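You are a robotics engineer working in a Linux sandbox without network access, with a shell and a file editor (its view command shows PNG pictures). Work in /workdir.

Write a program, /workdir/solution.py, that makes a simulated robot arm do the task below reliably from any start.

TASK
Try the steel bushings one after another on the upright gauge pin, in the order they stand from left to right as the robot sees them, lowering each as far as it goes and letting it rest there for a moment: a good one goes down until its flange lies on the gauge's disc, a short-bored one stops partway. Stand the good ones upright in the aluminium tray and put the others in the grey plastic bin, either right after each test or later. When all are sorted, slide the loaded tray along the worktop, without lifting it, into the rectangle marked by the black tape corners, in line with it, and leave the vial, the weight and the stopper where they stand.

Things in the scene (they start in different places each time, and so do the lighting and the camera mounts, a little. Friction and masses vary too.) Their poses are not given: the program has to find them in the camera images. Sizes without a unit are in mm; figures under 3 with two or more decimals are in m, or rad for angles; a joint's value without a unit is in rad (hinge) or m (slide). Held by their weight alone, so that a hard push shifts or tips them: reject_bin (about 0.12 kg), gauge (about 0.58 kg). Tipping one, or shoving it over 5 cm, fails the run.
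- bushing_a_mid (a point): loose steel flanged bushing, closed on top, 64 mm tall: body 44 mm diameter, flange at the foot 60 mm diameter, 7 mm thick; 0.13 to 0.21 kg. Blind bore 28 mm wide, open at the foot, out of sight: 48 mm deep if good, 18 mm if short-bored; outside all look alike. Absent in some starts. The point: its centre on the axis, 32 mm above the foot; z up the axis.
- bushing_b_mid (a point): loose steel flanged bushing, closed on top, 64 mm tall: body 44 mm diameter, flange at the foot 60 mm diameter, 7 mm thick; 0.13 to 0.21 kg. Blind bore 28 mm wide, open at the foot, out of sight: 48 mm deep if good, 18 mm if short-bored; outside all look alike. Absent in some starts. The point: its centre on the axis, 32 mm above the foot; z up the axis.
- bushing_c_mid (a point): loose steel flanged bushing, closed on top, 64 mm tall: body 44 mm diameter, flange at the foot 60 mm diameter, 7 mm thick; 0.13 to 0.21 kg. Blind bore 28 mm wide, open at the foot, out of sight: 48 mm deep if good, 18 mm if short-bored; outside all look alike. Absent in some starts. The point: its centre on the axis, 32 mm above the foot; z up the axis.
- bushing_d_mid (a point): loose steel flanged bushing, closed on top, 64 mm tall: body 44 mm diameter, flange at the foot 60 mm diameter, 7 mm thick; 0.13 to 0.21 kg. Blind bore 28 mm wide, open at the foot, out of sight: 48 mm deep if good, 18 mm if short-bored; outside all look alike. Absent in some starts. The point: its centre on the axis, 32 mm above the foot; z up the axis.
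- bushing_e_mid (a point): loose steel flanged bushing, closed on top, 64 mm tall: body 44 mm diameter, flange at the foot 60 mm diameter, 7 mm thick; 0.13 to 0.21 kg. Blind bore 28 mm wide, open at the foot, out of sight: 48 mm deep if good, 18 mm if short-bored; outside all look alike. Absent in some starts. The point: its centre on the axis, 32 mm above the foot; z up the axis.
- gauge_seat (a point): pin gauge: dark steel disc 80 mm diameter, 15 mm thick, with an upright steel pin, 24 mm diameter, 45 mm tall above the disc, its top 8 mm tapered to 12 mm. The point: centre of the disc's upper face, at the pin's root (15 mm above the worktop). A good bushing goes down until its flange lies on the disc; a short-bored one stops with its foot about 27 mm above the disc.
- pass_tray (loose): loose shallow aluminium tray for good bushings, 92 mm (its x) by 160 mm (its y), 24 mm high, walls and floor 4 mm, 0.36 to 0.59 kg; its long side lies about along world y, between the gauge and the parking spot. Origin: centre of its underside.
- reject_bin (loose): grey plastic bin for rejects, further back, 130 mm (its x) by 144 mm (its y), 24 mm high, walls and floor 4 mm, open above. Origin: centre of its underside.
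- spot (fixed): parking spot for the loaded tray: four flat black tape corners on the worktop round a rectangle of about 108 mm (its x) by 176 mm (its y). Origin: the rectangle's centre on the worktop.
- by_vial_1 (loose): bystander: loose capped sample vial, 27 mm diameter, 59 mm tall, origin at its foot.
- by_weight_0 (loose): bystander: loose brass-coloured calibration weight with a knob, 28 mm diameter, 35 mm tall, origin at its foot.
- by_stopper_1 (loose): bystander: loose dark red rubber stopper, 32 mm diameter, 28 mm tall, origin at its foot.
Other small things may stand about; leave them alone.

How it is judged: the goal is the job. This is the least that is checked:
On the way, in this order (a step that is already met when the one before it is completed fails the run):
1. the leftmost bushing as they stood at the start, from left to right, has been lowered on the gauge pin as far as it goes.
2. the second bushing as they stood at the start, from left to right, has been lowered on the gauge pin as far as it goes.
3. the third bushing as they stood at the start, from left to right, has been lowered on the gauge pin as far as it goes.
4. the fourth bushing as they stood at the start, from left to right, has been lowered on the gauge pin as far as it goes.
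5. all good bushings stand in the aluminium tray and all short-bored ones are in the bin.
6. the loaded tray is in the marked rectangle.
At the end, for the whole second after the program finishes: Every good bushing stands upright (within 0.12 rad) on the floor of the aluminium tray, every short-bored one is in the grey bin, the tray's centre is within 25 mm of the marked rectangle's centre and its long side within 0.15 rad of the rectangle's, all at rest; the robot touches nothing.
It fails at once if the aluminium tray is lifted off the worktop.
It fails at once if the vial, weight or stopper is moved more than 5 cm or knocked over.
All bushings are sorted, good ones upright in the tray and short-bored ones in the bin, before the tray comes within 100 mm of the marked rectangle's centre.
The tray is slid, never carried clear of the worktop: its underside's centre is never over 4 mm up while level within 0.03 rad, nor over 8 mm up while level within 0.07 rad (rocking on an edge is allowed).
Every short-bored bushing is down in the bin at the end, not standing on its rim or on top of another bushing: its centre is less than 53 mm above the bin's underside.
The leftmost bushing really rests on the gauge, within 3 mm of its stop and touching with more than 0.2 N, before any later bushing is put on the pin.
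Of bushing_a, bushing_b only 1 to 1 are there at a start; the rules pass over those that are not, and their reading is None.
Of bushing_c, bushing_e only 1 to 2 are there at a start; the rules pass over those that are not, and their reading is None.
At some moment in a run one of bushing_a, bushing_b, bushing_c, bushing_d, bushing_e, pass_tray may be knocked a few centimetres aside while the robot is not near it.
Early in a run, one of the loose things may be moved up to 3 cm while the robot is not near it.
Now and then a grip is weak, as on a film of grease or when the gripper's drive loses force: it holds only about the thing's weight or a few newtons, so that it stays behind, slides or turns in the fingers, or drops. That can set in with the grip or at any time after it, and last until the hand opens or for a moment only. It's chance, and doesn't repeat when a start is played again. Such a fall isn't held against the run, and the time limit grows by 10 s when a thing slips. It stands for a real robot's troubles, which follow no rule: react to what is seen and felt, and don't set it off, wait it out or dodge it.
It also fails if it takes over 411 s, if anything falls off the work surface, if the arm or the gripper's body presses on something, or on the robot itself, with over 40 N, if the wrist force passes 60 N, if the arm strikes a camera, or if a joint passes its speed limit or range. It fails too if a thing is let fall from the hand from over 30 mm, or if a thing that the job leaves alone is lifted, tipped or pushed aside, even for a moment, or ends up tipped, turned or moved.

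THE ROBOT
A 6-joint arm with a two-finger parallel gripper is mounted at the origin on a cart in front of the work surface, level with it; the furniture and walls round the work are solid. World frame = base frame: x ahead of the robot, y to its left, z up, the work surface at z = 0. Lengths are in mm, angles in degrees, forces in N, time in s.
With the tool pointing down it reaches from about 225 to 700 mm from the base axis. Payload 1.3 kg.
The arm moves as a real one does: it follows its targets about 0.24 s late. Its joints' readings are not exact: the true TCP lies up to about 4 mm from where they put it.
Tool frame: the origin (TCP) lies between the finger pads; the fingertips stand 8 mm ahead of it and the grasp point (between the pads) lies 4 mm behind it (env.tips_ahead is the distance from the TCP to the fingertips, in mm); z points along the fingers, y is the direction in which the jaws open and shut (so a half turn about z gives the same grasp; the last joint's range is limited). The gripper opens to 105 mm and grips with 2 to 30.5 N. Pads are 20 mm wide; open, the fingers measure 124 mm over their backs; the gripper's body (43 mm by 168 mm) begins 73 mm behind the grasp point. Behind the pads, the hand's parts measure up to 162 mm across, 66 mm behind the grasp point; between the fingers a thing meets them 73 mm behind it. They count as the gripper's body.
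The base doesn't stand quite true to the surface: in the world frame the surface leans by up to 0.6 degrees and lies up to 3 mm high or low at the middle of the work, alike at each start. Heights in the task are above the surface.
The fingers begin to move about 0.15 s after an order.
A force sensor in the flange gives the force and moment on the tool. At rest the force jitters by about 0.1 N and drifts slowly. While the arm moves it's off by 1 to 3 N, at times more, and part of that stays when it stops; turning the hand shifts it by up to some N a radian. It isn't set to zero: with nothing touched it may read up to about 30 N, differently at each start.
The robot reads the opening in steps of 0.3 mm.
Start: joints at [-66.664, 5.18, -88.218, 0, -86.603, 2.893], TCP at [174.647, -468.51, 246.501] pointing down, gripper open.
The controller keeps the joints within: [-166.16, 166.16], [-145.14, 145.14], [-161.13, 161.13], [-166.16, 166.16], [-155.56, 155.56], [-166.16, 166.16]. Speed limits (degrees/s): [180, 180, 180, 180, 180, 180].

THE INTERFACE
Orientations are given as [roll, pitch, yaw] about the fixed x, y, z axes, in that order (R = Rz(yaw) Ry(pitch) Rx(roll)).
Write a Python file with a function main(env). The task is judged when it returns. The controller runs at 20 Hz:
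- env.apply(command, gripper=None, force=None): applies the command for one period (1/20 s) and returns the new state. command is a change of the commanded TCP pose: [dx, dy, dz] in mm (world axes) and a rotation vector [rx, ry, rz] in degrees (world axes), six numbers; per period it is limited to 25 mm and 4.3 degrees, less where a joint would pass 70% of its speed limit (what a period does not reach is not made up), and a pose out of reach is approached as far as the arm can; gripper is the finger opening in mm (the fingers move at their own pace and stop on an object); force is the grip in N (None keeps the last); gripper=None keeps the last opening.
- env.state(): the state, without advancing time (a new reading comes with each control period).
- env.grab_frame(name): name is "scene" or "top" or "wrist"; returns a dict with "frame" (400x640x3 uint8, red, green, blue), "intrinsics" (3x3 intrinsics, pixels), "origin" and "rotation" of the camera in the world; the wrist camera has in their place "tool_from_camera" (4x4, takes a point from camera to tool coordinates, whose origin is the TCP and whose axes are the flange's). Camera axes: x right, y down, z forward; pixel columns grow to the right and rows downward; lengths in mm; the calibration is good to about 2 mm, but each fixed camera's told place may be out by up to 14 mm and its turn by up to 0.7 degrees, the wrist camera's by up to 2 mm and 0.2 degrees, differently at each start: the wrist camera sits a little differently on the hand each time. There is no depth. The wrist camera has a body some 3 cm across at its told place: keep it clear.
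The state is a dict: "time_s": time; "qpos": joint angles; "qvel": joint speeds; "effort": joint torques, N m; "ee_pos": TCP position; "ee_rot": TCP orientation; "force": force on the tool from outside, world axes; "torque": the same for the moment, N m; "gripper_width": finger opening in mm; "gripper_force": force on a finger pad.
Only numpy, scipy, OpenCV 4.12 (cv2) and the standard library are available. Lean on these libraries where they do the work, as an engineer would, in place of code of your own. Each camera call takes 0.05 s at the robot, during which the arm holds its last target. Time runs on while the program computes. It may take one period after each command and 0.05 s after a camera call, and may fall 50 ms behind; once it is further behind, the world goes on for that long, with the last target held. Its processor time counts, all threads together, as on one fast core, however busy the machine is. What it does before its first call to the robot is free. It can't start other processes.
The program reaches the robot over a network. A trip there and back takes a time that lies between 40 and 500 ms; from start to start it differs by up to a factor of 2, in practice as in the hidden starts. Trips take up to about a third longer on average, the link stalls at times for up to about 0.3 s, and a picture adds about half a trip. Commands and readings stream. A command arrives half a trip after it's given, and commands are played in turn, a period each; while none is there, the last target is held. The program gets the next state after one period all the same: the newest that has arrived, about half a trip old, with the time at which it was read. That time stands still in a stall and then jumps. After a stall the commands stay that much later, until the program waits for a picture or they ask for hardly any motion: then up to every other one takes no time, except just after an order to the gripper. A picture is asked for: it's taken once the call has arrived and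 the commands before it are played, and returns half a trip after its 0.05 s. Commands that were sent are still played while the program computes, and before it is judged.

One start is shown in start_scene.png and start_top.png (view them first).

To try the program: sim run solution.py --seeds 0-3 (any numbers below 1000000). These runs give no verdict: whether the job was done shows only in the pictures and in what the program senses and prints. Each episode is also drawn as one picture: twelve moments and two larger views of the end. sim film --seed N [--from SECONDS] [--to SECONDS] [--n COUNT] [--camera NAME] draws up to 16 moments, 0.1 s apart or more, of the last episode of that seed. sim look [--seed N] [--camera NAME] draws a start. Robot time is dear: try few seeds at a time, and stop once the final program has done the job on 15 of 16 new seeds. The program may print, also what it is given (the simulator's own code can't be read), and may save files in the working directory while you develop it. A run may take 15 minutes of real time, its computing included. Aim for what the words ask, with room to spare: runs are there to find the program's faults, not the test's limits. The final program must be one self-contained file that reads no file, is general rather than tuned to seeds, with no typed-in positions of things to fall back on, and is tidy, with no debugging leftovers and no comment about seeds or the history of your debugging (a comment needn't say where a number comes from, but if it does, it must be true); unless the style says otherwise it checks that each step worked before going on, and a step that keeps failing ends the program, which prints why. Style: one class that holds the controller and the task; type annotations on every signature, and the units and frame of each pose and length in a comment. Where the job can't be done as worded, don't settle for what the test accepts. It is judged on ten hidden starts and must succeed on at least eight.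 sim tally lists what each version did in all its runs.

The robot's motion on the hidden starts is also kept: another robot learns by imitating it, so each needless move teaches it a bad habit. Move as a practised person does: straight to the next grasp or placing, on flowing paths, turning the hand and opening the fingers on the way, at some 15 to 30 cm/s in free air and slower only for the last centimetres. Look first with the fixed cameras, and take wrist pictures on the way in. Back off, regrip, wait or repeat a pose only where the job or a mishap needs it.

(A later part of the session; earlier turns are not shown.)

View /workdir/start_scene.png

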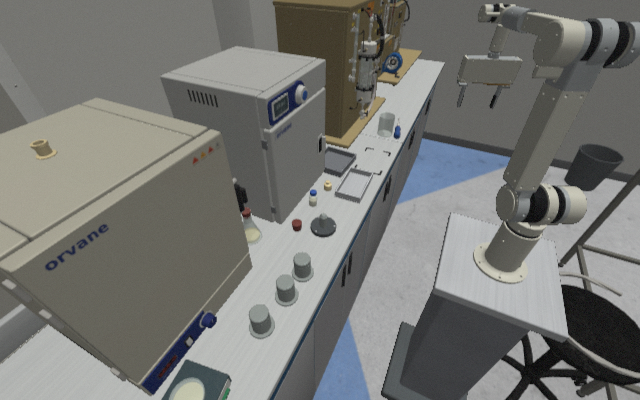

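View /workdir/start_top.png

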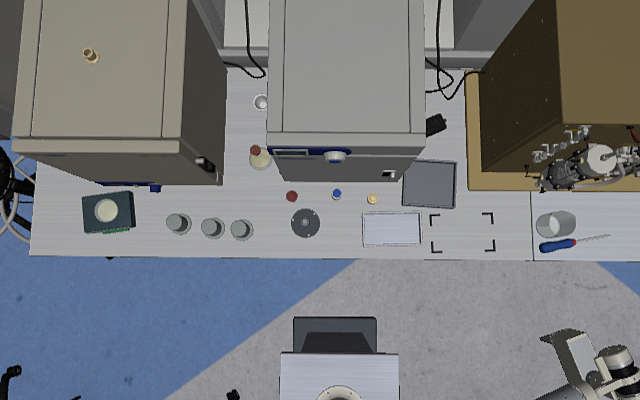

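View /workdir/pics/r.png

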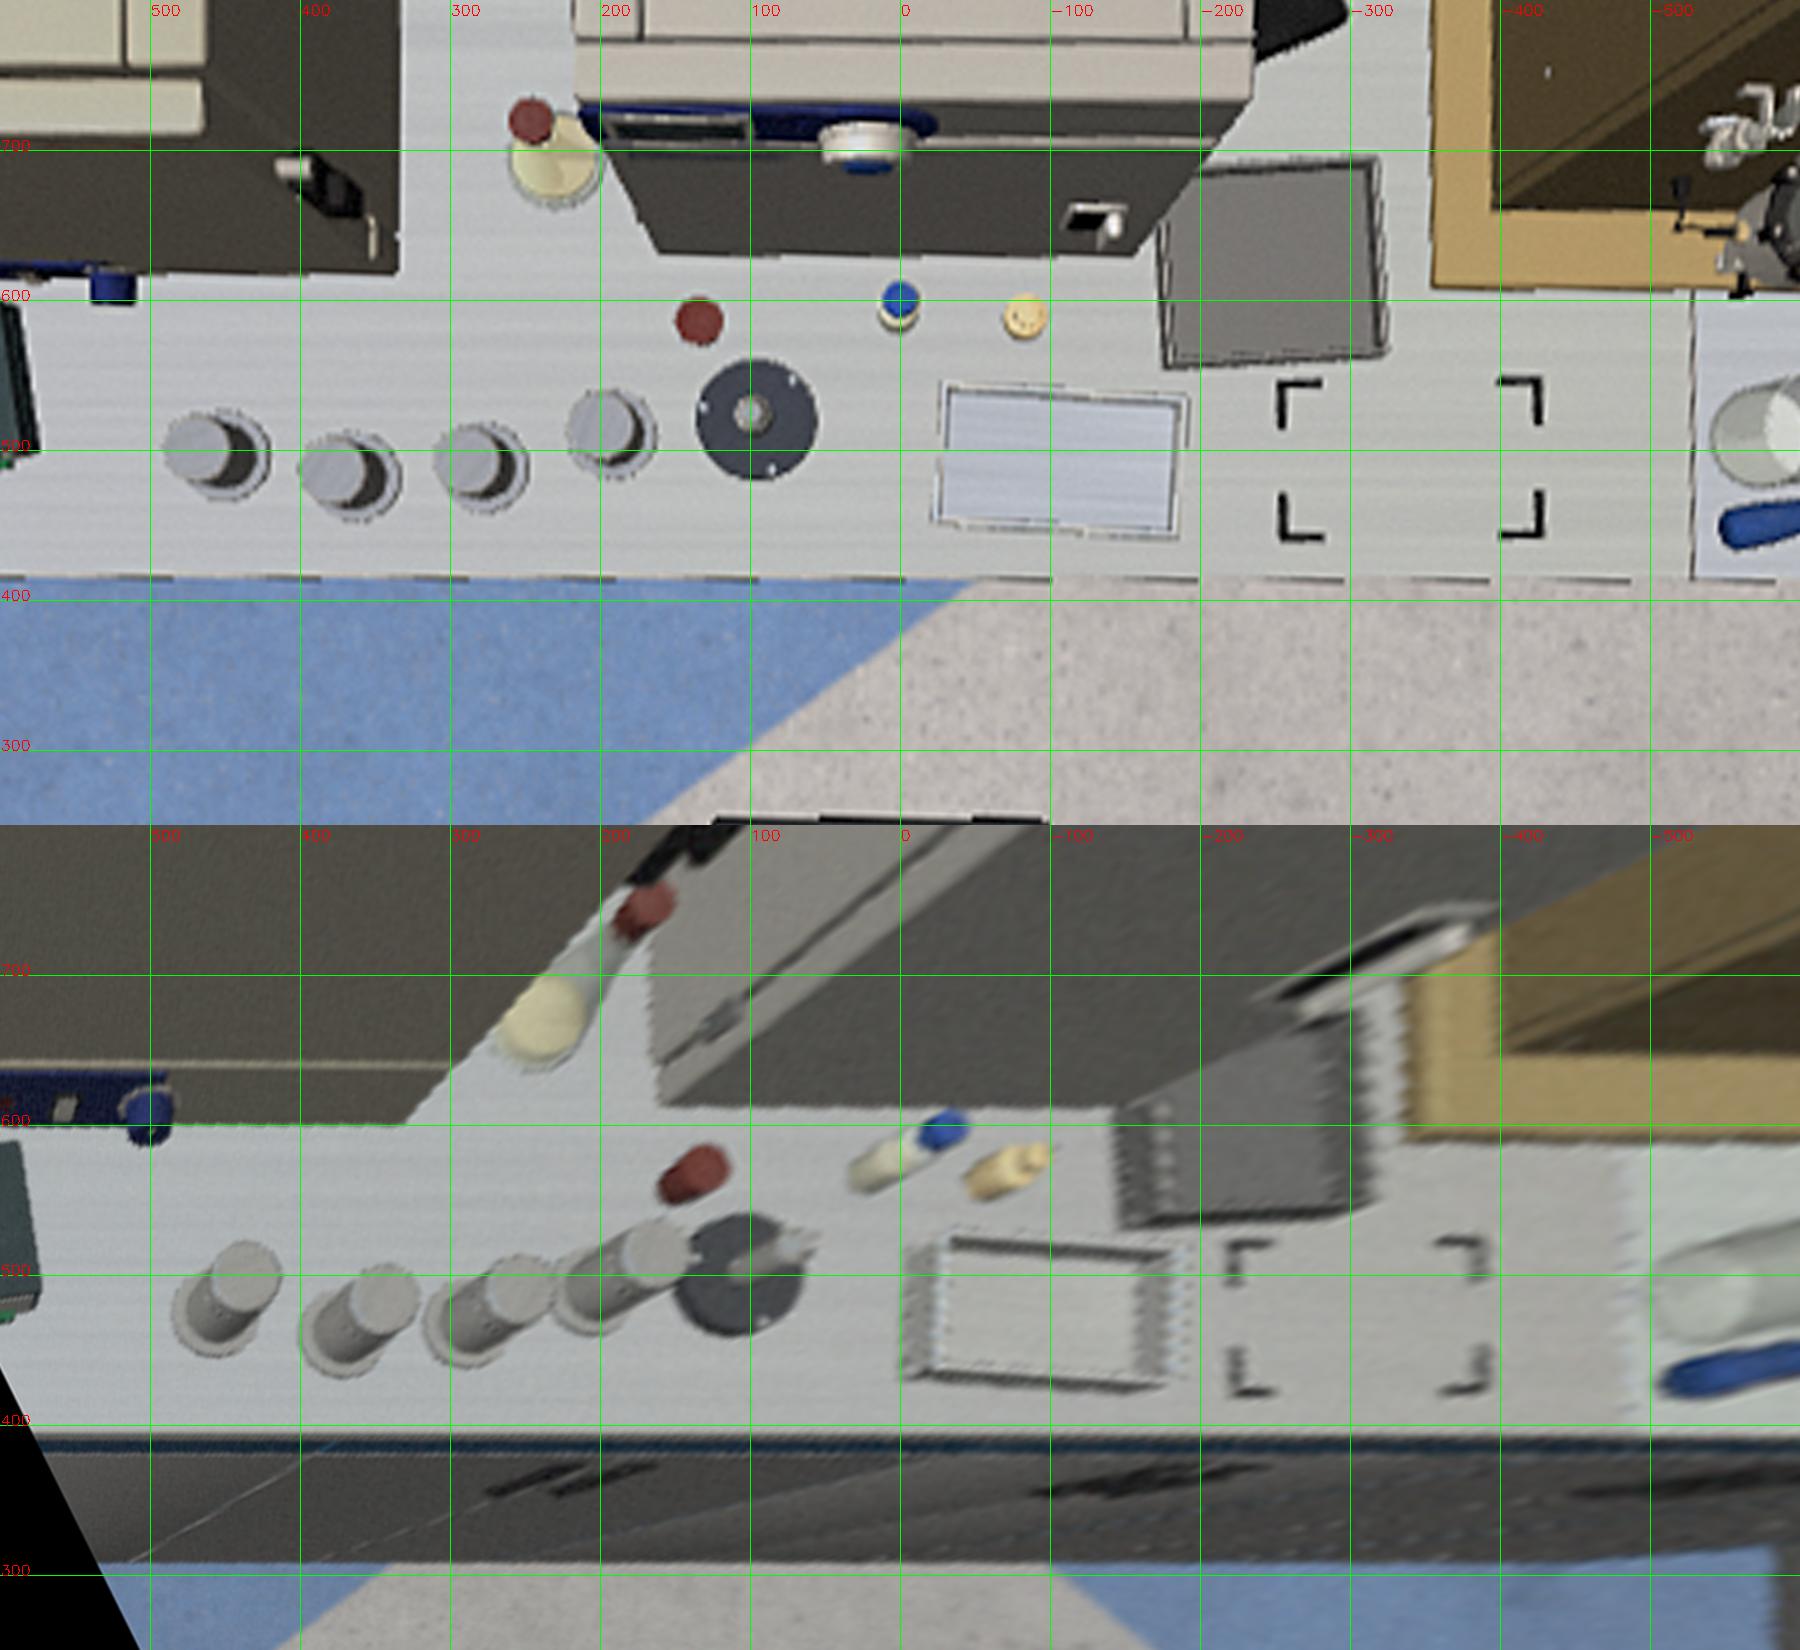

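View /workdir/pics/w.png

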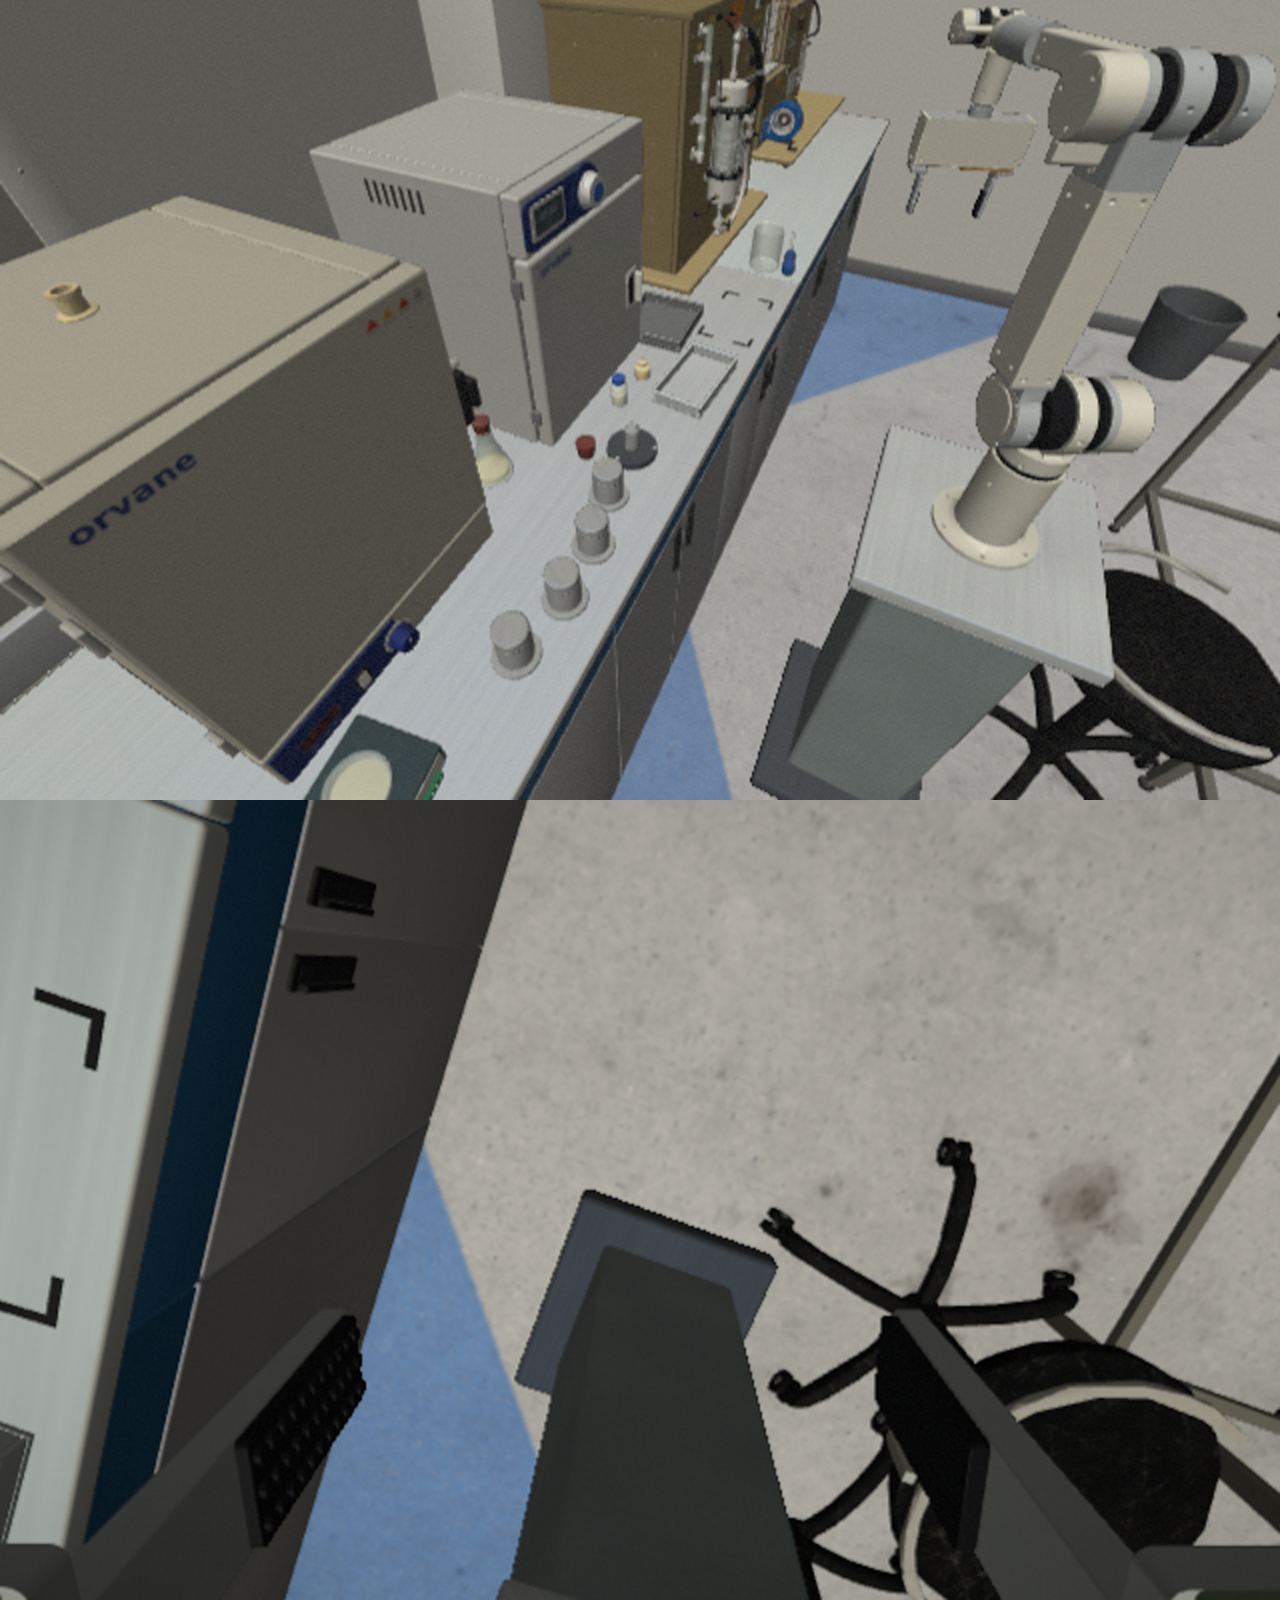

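```bash
cd /workdir; cat > dev/explore.py <<'E'
import numpy as np, pickle, os
from scipy.spatial.transform import Rotation as Ro
def main(env):
    s=env.state(); P=np.array([174.647,-468.51,246.501]); R=Ro.from_euler('xyz',s['ee_rot'],degrees=True)
    log=[];pics=[]
    def go(p,yaw,v=220,g=None):
        nonlocal P,R
        p=np.array(p,float); R1=Ro.from_euler('xyz',[180,0,yaw],degrees=True)
        rv=(R1*R.inv()).as_rotvec(degrees=True); d=p-P
        n=int(max(np.linalg.norm(d)/v,np.linalg.norm(rv)/40,.4)*1.5*20); u=0
        for i in range(1,n+1):
            t=i/n; w=t*t*(3-2*t)
            s=env.apply(np.r_[d*(w-u),rv*(w-u)],g); u=w; log.append((P+d*w,s))
        P=p;R=R1
    def wait(n):
        for i in range(n): log.append((P,env.apply(np.zeros(6))))
    def pic(n,tag):
        f=env.grab_frame(n); s=env.state(); pics.append((tag,n,f,s)); log.append((P,s))
    pic('top','start')
    for p,yaw in (((440,-330,200),-42),((470,-200,130),-42),((480,-100,115),-42),((480,100,115),-42),((480,280,115),-42),((480,440,115),-42)):
        go(p,yaw,g=70); pic('wrist','moving'); wait(14); pic('wrist','still'); pic('top','t'); pic('scene','s')
    go((450,100,200),-90); wait(10); pic('wrist','still'); pic('scene','s')
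    go((450,-200,200),0); wait(10); pic('wrist','still'); pic('scene','s'); pic('top','t')
    k=len([x for x in os.listdir('/workdir/data') if x[0]=='e'])
    pickle.dump((log,pics),open(f'/workdir/data/e{k}.pkl','wb'))
E
sim run dev/explore.py --seeds 2,6 || sim run dev/explore.py --seeds 2-2
cat > dev/v.py <<'E'
import pickle,cv2,numpy as np
log,pics=pickle.load(open('data/e0.pkl','rb'))
def sheet(ims,name,c=3):
    ims=list(ims)
    while len(ims)%c: ims.append(ims[0]*0)
    cv2.imwrite(name,np.vstack([np.hstack(ims[i:i+c]) for i in range(0,len(ims),c)])[...,::-1])
sheet([f['frame'] for t,n,f,s in pics if t=='still'],'pics/a.png')
sheet([f['frame'] for t,n,f,s in pics if t in 'st'],'pics/b.png')
for c,s in log[:130]: print(round(s['time_s'],3),c.round(1),s['ee_pos'].round(1),s['force'].round(1),round(s['gripper_width'],1))
for t,n,f,s in pics: print(t,n,round(s['time_s'],3),s['ee_pos'].round(2),s['ee_rot'].round(2),s['qpos'].round(1),s['force'].round(1))
E
python3 dev/v.py
```

View /workdir/pics/a.png

View /workdir/pics/b.png

```text
seed 2: ran (44.4 s)
  peaks (forces smoothed over 0.04 s; joint_speed as a share of its limit): {'wrist_N': 0.57, 'joint_speed': 0.32}
seed 6: ran (34.41 s, 0.21 s of it while the program computed)
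  peaks (forces smoothed over 0.04 s; joint_speed as a share of its limit): {'wrist_N': 0.52, 'joint_speed': 0.32}
seed 2 drawn, picture: /workdir/pics/film_14_2.png
seed 6 drawn, picture: /workdir/pics/film_14_6.png
2 run
0.283 [ 174.6 -468.5  246.5] [ 174.7 -468.5  246.2] [-4.5 11.4  1.2] 105.1
0.358 [ 175.1 -468.3  246.4] [ 174.7 -468.5  246.2] [-4.3 11.5  1.2] 105.1
0.408 [ 176.5 -467.6  246.2] [ 174.7 -468.5  246.2] [-4.3 11.5  1.3] 105.1
0.458 [ 178.7 -466.4  245.8] [ 174.7 -468.5  246.2] [-4.4 11.7  1.2] 105.1
0.508 [ 181.7 -464.8  245.3] [ 174.7 -468.5  246.2] [-4.2 11.6  1.1] 105.1
0.558 [ 185.5 -462.8  244.6] [ 174.7 -468.5  246.2] [-4.2 11.7  1.3] 105.1
0.608 [ 190.  -460.5  243.8] [ 174.7 -468.5  246.2] [-4.3 11.6  1.4] 105.1
0.667 [ 195.2 -457.8  242.9] [ 174.7 -468.5  246.2] [-4.2 11.5  1.4] 105.1
0.717 [ 201.  -454.7  241.9] [ 174.7 -468.5  246.2] [-4.2 11.6  1.4] 105.1
0.758 [ 207.4 -451.4  240.8] [ 174.7 -468.5  246.2] [-4.3 11.5  1.5] 105.1
0.808 [ 214.3 -447.8  239.6] [ 174.7 -468.5  246.2] [-4.3 11.4  1.5] 101.5
0.867 [ 221.7 -443.9  238.3] [ 175.5 -468.2  246.2] [-4.3 11.7  1.7] 90.9
0.917 [ 229.5 -439.9  236.9] [ 177.  -467.7  246.4] [-4.5 11.3  0.6] 80.3
0.95 [ 237.8 -435.6  235.4] [ 178.5 -467.3  246.7] [-5.4 11.9  0.6] 75.1
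0.95 [ 246.3 -431.1  233.9] [ 178.5 -467.3  246.7] [-5.4 11.9  0.6] 75.1
0.95 [ 255.2 -426.5  232.4] [ 178.5 -467.3  246.7] [-5.4 11.9  0.6] 75.1
0.95 [ 264.3 -421.7  230.8] [ 178.5 -467.3  246.7] [-5.4 11.9  0.6] 75.1
0.95 [ 273.7 -416.8  229.1] [ 178.5 -467.3  246.7] [-5.4 11.9  0.6] 75.1
1.2 [ 283.2 -411.9  227.5] [ 198.2 -457.3  243.5] [-4.7 11.3  2.8] 70.1
1.258 [ 292.8 -406.8  225.8] [ 204.6 -453.7  242. ] [-3.9 11.2  2. ] 70.1
1.308 [ 302.5 -401.8  224.1] [ 209.5 -450.9  241. ] [-4.1 11.7  1.5] 70.1
1.367 [ 312.2 -396.7  222.4] [ 213.8 -448.5  240. ] [-4.9 11.3  1.5] 70.1
1.417 [ 321.9 -391.7  220.7] [ 217.  -446.8  239.4] [-5.6 11.4  1.8] 70.1
1.45 [ 331.5 -386.6  219. ] [ 219.4 -445.5  239. ] [-4.8 12.   1.4] 70.1
1.5 [ 341.  -381.7  217.4] [ 223.8 -443.3  238.2] [-6.9 10.7  1.5] 70.1
1.567 [ 350.3 -376.8  215.7] [ 231.3 -439.4  237. ] [-5.1 10.   2.3] 70.1
1.617 [ 359.4 -372.1  214.1] [ 238.1 -435.9  236.1] [-6.5 10.5  1.7] 70.1
1.667 [ 368.3 -367.4  212.6] [ 245.5 -432.1  235.4] [-6.5 11.4  1.2] 70.1
1.717 [ 376.9 -362.9  211.1] [ 253.5 -428.   234.9] [-6.4 11.6  0.7] 70.1
1.75 [ 385.1 -358.7  209.6] [ 259.1 -425.1  234.7] [-6.2 11.6  0.5] 70.1
1.8 [ 392.9 -354.6  208.2] [ 267.8 -420.7  234. ] [-5.4 12.   1.7] 70.1
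1.85 [ 400.3 -350.7  206.9] [ 276.7 -415.9  232.5] [-5.8 11.4  2.3] 70.1
1.908 [ 407.3 -347.1  205.7] [ 287.2 -410.   230.2] [-6.1 11.6  1.7] 70.1
1.958 [ 413.6 -343.8  204.6] [ 296.2 -404.7  227.7] [-5.8 11.4  0.8] 70.1
2.0 [ 419.4 -340.7  203.6] [ 303.6 -400.2  225.5] [-5.2 11.3  0.8] 70.1
2.05 [ 424.6 -338.   202.7] [ 312.9 -395.   223.3] [-6.6 12.6  0.6] 70.1
2.117 [ 429.1 -335.7  201.9] [ 325.3 -388.4  221. ] [-6.3 11.8  0.8] 70.1
2.158 [ 432.9 -333.7  201.2] [ 333.1 -384.4  219.7] [-5.1 12.   1.8] 70.1
2.2 [ 435.9 -332.1  200.7] [ 340.8 -380.3  218.4] [-6.4 11.8 -0.1] 70.1
2.25 [ 438.2 -331.   200.3] [ 349.9 -375.6  216.8] [-6.4 11.1  1. ] 70.1
2.308 [ 439.5 -330.2  200.1] [ 360.2 -370.2  215.1] [-5.8 12.3  1.5] 70.1
2.358 [ 440. -330.  200.] [ 368.8 -365.7  213.6] [-6.5 12.3  1.3] 70.1
2.992 [ 440. -330.  200.] [ 436.4 -331.8  200.5] [-6.2 11.4  1.7] 70.1
3.042 [ 440. -330.  200.] [ 437.5 -331.2  200.3] [-6.4 12.2  1.3] 70.1
3.092 [ 440. -330.  200.] [ 438.2 -330.9  200.2] [-5.9 11.8  1.1] 70.1
3.108 [ 440. -330.  200.] [ 438.4 -330.8  200.2] [-6.1 11.6  1.5] 70.1
3.158 [ 440. -330.  200.] [ 438.9 -330.6  200.1] [-6.4 12.   1.6] 70.1
3.217 [ 440. -330.  200.] [ 439.2 -330.4  200.1] [-5.9 11.6  1.9] 70.1
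3.267 [ 440. -330.  200.] [ 439.4 -330.4  200.1] [-6.2 11.5  1.3] 70.1
3.325 [ 440. -330.  200.] [ 439.6 -330.3  200.1] [-5.9 11.6  1.4] 70.1
3.375 [ 440. -330.  200.] [ 439.7 -330.2  200.1] [-6.1 11.2  1.4] 70.1
3.425 [ 440. -330.  200.] [ 439.8 -330.2  200.1] [-5.8 11.3  1.2] 70.1
3.475 [ 440. -330.  200.] [ 439.8 -330.1  200. ] [-6.  11.3  1.8] 70.1
3.542 [ 440. -330.  200.] [ 439.9 -330.1  200. ] [-5.9 11.3  1.3] 70.1
3.592 [ 440. -330.  200.] [ 439.9 -330.1  200. ] [-5.7 11.3  1.2] 70.1
3.617 [ 440. -330.  200.] [ 439.9 -330.1  200. ] [-5.8 11.2  1.2] 70.1
3.667 [ 440. -330.  200.] [ 439.9 -330.   200. ] [-5.9 11.1  1.2] 70.1
4.142 [ 440. -330.  200.] [ 440. -330.  200.] [-5.9 11.4  1.1] 70.1
4.608 [ 440. -330.  200.] [ 440. -330.  200.] [-5.8 11.3  1. ] 70.1
5.025 [ 440. -330.  200.] [ 440. -330.  200.] [-6.2 11.2  1.2] 70.1
5.083 [ 440.2 -329.1  199.5] [ 440. -330.  200.] [-6.1 11.1  0.9] 70.1
5.133 [ 440.8 -326.4  198. ] [ 440. -330.  200.] [-6.  11.2  1.1] 70.1
5.175 [ 441.8 -322.1  195.7] [ 440. -330.  200.] [-6.  11.1  1.2] 70.1
5.225 [ 443.1 -316.5  192.7] [ 440. -330.  200.] [-6.  11.2  1. ] 70.1
5.275 [ 444.7 -309.7  189.1] [ 440. -330.  200.] [-5.9 11.   1.1] 70.1
5.325 [ 446.5 -301.9  184.9] [ 440. -330.  200.] [-6.1 11.   1. ] 70.1
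5.383 [ 448.5 -293.4  180.3] [ 440. -330.  200.] [-6.2 11.3  1.1] 70.1
5.433 [ 450.6 -284.2  175.4] [ 440.1 -330.   200. ] [-6.  11.2  1. ] 70.1
5.483 [ 452.8 -274.7  170.2] [ 440.6 -329.7  200. ] [-5.8 10.9  1.5] 70.1
5.533 [ 455. -265.  165.] [ 441.3 -329.3  200. ] [-6.6 11.4  1.8] 70.1
5.583 [ 457.2 -255.3  159.8] [ 442.1 -328.4  199.5] [-5.7 10.3  2.2] 70.1
5.633 [ 459.4 -245.8  154.6] [ 442.7 -326.2  197.3] [-5.2 11.6  2. ] 70.1
5.7 [ 461.5 -236.6  149.7] [ 443.4 -321.2  193.4] [-6.8 11.9  1.8] 70.1
5.75 [ 463.5 -228.1  145.1] [ 444.3 -316.2  190.5] [-7.5 11.7  2. ] 70.1
5.783 [ 465.3 -220.3  140.9] [ 445.  -312.3  188.5] [-7.8 10.8  1.8] 70.1
5.833 [ 466.9 -213.5  137.3] [ 446.5 -305.7  185.3] [-6.6 10.9  1.5] 70.1
5.875 [ 468.2 -207.9  134.3] [ 447.9 -299.6  182.3] [-5.6 11.7  1.8] 70.1
5.917 [ 469.2 -203.6  132. ] [ 449.4 -293.   179.1] [-6.5 11.1  1.9] 70.1
5.967 [ 469.8 -200.9  130.5] [ 451.4 -284.6  174.8] [-6.2 12.3  1.9] 70.1
6.042 [ 470. -200.  130.] [ 454.5 -271.4  167.8] [-5.9 11.4  1.5] 70.1
6.5 [ 470. -200.  130.] [ 468.5 -207.4  133.8] [-6.5 11.9  0.8] 70.1
6.55 [ 470. -200.  130.] [ 469.  -205.1  132.7] [-6.7 11.3  1.4] 70.1
6.617 [ 470. -200.  130.] [ 469.5 -203.2  131.7] [-5.8 11.2  0.9] 70.1
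6.667 [ 470. -200.  130.] [ 469.7 -202.3  131.3] [-6.2 11.7  1.1] 70.1
6.725 [ 470. -200.  130.] [ 469.8 -201.6  130.9] [-5.7 11.8  1.1] 70.1
6.775 [ 470. -200.  130.] [ 469.9 -201.2  130.7] [-5.8 11.7  1.3] 70.1
6.8 [ 470. -200.  130.] [ 469.9 -201.1  130.6] [-5.9 11.8  1.3] 70.1
6.85 [ 470. -200.  130.] [ 470.  -200.8  130.4] [-6.  11.9  1.3] 70.1
6.917 [ 470. -200.  130.] [ 470.  -200.6  130.3] [-6.2 11.5  1.5] 70.1
6.967 [ 470. -200.  130.] [ 470.  -200.5  130.2] [-5.9 11.7  1.5] 70.1
7.008 [ 470. -200.  130.] [ 470.  -200.4  130.2] [-6.3 11.8  1.5] 70.1
7.058 [ 470. -200.  130.] [ 470.  -200.3  130.1] [-6.  11.8  1.5] 70.1
7.125 [ 470. -200.  130.] [ 470.  -200.2  130.1] [-6.1 11.6  1.5] 70.1
7.175 [ 470. -200.  130.] [ 470.  -200.2  130.1] [-6.3 11.4  1.7] 70.1
7.225 [ 470. -200.  130.] [ 470.  -200.1  130. ] [-6.3 11.6  1.5] 70.1
7.717 [ 470. -200.  130.] [ 470. -200.  130.] [-6.  11.5  1.9] 70.1
8.217 [ 470. -200.  130.] [ 470. -200.  130.] [-6.3 11.6  1.8] 70.1
8.708 [ 470. -200.  130.] [ 470. -200.  130.] [-6.  11.6  1.9] 70.1
8.758 [ 470.2 -198.3  129.7] [ 470. -200.  130.] [-6.1 11.5  1.7] 70.1
8.758 [ 470.6 -193.6  129. ] [ 470. -200.  130.] [-6.1 11.5  1.7] 70.1
8.783 [ 471.4 -186.5  128. ] [ 470. -200.  130.] [-6.2 11.5  1.6] 70.1
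8.833 [ 472.3 -177.4  126.6] [ 470. -200.  130.] [-6.3 11.6  1.9] 70.1
8.908 [ 473.3 -167.   125.1] [ 470. -200.  130.] [-6.1 11.4  1.7] 70.1
8.958 [ 474.4 -155.8  123.4] [ 470. -200.  130.] [-6.1 11.4  1.7] 70.1
9.025 [ 475.6 -144.2  121.6] [ 470. -200.  130.] [-6.  11.6  1.9] 70.1
9.083 [ 476.7 -133.   119.9] [ 470.  -199.9  130. ] [-5.9 11.4  2. ] 70.1
9.133 [ 477.7 -122.6  118.4] [ 470.1 -199.2  129.9] [-6.3 10.9  1.4] 70.1
9.167 [ 478.6 -113.5  117. ] [ 470.2 -198.2  129.7] [-6.8 10.8  1.8] 70.1
9.192 [ 479.4 -106.4  116. ] [ 470.4 -197.1  129.5] [-6.2 10.3  1.4] 70.1
9.242 [ 479.8 -101.7  115.3] [ 470.7 -193.8  129. ] [-6.1  9.5  1.2] 70.1
9.342 [ 480. -100.  115.] [ 472.  -182.2  127.3] [-5.2 10.8  0.5] 70.1
9.8 [ 480. -100.  115.] [ 479.1 -111.1  116.7] [-5.9 11.9  1.9] 70.1
9.85 [ 480. -100.  115.] [ 479.4 -107.6  116.2] [-6.5 12.   1. ] 70.1
9.925 [ 480. -100.  115.] [ 479.7 -104.3  115.7] [-7.  12.3  1.4] 70.1
9.975 [ 480. -100.  115.] [ 479.8 -103.   115.5] [-6.4 12.2  0.9] 70.1
10.025 [ 480. -100.  115.] [ 479.9 -102.1  115.4] [-6.  12.   1.3] 70.1
10.075 [ 480. -100.  115.] [ 479.9 -101.6  115.3] [-6.3 12.5  1.8] 70.1
10.133 [ 480. -100.  115.] [ 480.  -101.1  115.2] [-6.4 12.3  1.9] 70.1
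10.183 [ 480. -100.  115.] [ 480.  -100.8  115.1] [-6.3 12.   1.9] 70.1
10.208 [ 480. -100.  115.] [ 480.  -100.7  115.1] [-6.3 11.6  2. ] 70.1
10.258 [ 480. -100.  115.] [ 480.  -100.6  115.1] [-5.9 11.6  1.7] 70.1
10.308 [ 480. -100.  115.] [ 480.  -100.4  115.1] [-6.3 11.4  1.9] 70.1
10.358 [ 480. -100.  115.] [ 480.  -100.3  115. ] [-6.6 11.9  1.9] 70.1
10.425 [ 480. -100.  115.] [ 480.  -100.2  115. ] [-6.4 11.7  1.7] 70.1
10.475 [ 480. -100.  115.] [ 480.  -100.2  115. ] [-6.3 11.6  1.7] 70.1
10.483 [ 480. -100.  115.] [ 480.  -100.2  115. ] [-6.3 11.9  1.9] 70.1
11.025 [ 480. -100.  115.] [ 480. -100.  115.] [-6.7 11.7  2.2] 70.1
11.475 [ 480. -100.  115.] [ 480. -100.  115.] [-6.9 11.7  1.9] 70.1
11.892 [ 480. -100.  115.] [ 480. -100.  115.] [-6.6 11.8  1.7] 70.1
11.942 [480.  -99.2 115. ] [ 480. -100.  115.] [-6.7 11.7  2. ] 70.1
start top 0.283 [ 174.68 -468.51  246.22] [-1.800e+02  3.000e-02 -6.956e+01] [-66.7   5.2 -88.2   0.  -86.6   2.9] [-4.5 11.4  1.2]
moving wrist 2.992 [ 436.42 -331.76  200.52] [-1.7999e+02 -2.0000e-02 -4.2360e+01] [-34.6  14.4 -83.6   0.  -82.    7.8] [-6.2 11.4  1.7]
still wrist 4.142 [ 440. -330.  200.] [ 1.8e+02 -4.0e-02 -4.2e+01] [-34.2  14.7 -83.3  -0.  -82.    7.8] [-5.9 11.4  1.1]
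t top 4.608 [ 440. -330.  200.] [ 1.8e+02 -4.0e-02 -4.2e+01] [-34.2  14.7 -83.3  -0.  -82.    7.8] [-5.8 11.3  1. ]
s scene 5.025 [ 440. -330.  200.] [ 1.8e+02 -4.0e-02 -4.2e+01] [-34.2  14.7 -83.3  -0.  -82.    7.8] [-6.2 11.2  1.2]
moving wrist 6.5 [ 468.52 -207.4   133.79] [ 1.7997e+02  2.0000e-02 -4.1920e+01] [-21.   10.8 -96.   -0.  -73.2  20.9] [-6.5 11.9  0.8]
still wrist 7.717 [ 470.   -200.01  130.  ] [ 1.7999e+02 -4.0000e-02 -4.2000e+01] [-20.2  10.7 -96.7  -0.  -72.6  21.8] [-6.  11.5  1.9]
t top 8.217 [ 470.   -200.01  130.  ] [ 1.7999e+02 -4.0000e-02 -4.2000e+01] [-20.2  10.7 -96.7  -0.  -72.6  21.8] [-6.3 11.6  1.8]
s scene 8.708 [ 470.   -200.01  130.  ] [ 1.7999e+02 -4.0000e-02 -4.2000e+01] [-20.2  10.7 -96.7  -0.  -72.6  21.8] [-6.  11.6  1.9]
moving wrist 9.8 [ 479.12 -111.12  116.73] [ 1.7999e+02 -2.0000e-02 -4.1870e+01] [ -10.1    8.2 -101.1   -0.   -70.7   31.8] [-5.9 11.9  1.9]
still wrist 11.025 [480.   -99.98 115.  ] [ 1.8e+02 -4.0e-02 -4.2e+01] [  -8.8    8.1 -101.5   -0.   -70.4   33.2] [-6.7 11.7  2.2]
t top 11.475 [480.   -99.97 114.99] [ 1.8e+02 -4.0e-02 -4.2e+01] [  -8.8    8.1 -101.5   -0.   -70.4   33.2] [-6.9 11.7  1.9]
s scene 11.892 [ 479.99 -100.02  115.  ] [ 1.7999e+02 -4.0000e-02 -4.2000e+01] [  -8.8    8.1 -101.5   -0.   -70.4   33.2] [-6.6 11.8  1.7]
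moving wrist 13.775 [479.64  93.78 115.53] [-1.7991e+02 -9.0000e-02 -4.1940e+01] [  14.     7.7 -101.8   -0.   -70.4   56. ] [-6.8 11.8  2.3]
still wrist 15.15 [480.01  99.98 115.  ] [ 1.7999e+02 -4.0000e-02 -4.2000e+01] [  14.7    8.1 -101.5   -0.   -70.4   56.7] [-6.1 11.5  1.5]
t top 15.658 [480.01  99.98 115.  ] [ 1.7999e+02 -4.0000e-02 -4.2000e+01] [  14.7    8.1 -101.5   -0.   -70.4   56.7] [-6.1 11.6  1.4]
s scene 16.1 [480.01  99.98 115.  ] [ 1.7999e+02 -4.0000e-02 -4.2000e+01] [  14.7    8.1 -101.5   -0.   -70.4   56.7] [-6.2 11.6  1.3]
moving wrist 17.833 [480.22 272.45 114.94] [ 1.7999e+02 -4.0000e-02 -4.1960e+01] [ 32.2  18.4 -89.5  -0.  -72.2  74.2] [-5.8 11.6  1. ]
still wrist 19.033 [480.   279.99 115.  ] [ 1.8e+02 -4.0e-02 -4.2e+01] [ 32.9  19.  -88.7  -0.  -72.3  74.9] [-6.4 11.6  1.6]
t top 19.492 [480. 280. 115.] [ 1.8e+02 -4.0e-02 -4.2e+01] [ 32.9  19.  -88.7  -0.  -72.3  74.9] [-6.2 11.4  1.7]
s scene 19.883 [480. 280. 115.] [ 1.8e+02 -4.0e-02 -4.2e+01] [ 32.9  19.  -88.7  -0.  -72.3  74.9] [-6.4 11.5  1.7]
moving wrist 21.6 [479.93 435.68 114.75] [ 1.7999e+02 -4.0000e-02 -4.1930e+01] [ 44.5  35.  -67.5  -0.  -77.5  86.4] [-5.5 11.1  1.5]
still wrist 22.708 [480.   439.99 114.99] [ 1.7999e+02 -4.0000e-02 -4.2000e+01] [ 44.7  35.5 -66.7  -0.  -77.8  86.8] [-6.3 11.9  1.4]
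t top 23.192 [480. 440. 115.] [ 1.8e+02 -4.0e-02 -4.2e+01] [ 44.7  35.5 -66.7  -0.  -77.8  86.8] [-6.3 11.7  1.2]
s scene 23.658 [480. 440. 115.] [ 1.8e+02 -4.0e-02 -4.2e+01] [ 44.7  35.5 -66.7  -0.  -77.8  86.8] [-6.4 11.9  1.4]
still wrist 26.975 [450.01 100.18 199.94] [ 1.7999e+02 -4.0000e-02 -8.9970e+01] [  15.7   -0.7 -100.    -0.   -80.7  105.7] [-3.5 11.6  1.7]
s scene 27.508 [450.01  99.99 200.  ] [ 1.8e+02 -4.0e-02 -9.0e+01] [  15.7   -0.7 -100.    -0.   -80.8  105.7] [-3.7 11.4  1.5]
still wrist 31.867 [ 449.96 -199.9   199.98] [ 1.8e+02 -3.0e-02 -0.0e+00] [-21.    4.7 -94.4   0.  -80.8 -21. ] [-9.  11.1  0.7]
s scene 32.308 [ 450.   -200.    199.99] [ 1.8e+02 -4.0e-02  0.0e+00] [-21.    4.7 -94.4   0.  -80.8 -21. ] [-9.2 11.4  1. ]
t top 32.75 [ 450. -200.  200.] [ 1.8e+02 -4.0e-02  0.0e+00] [-21.    4.7 -94.4   0.  -80.8 -21. ] [-9.  11.3  1.2]
```

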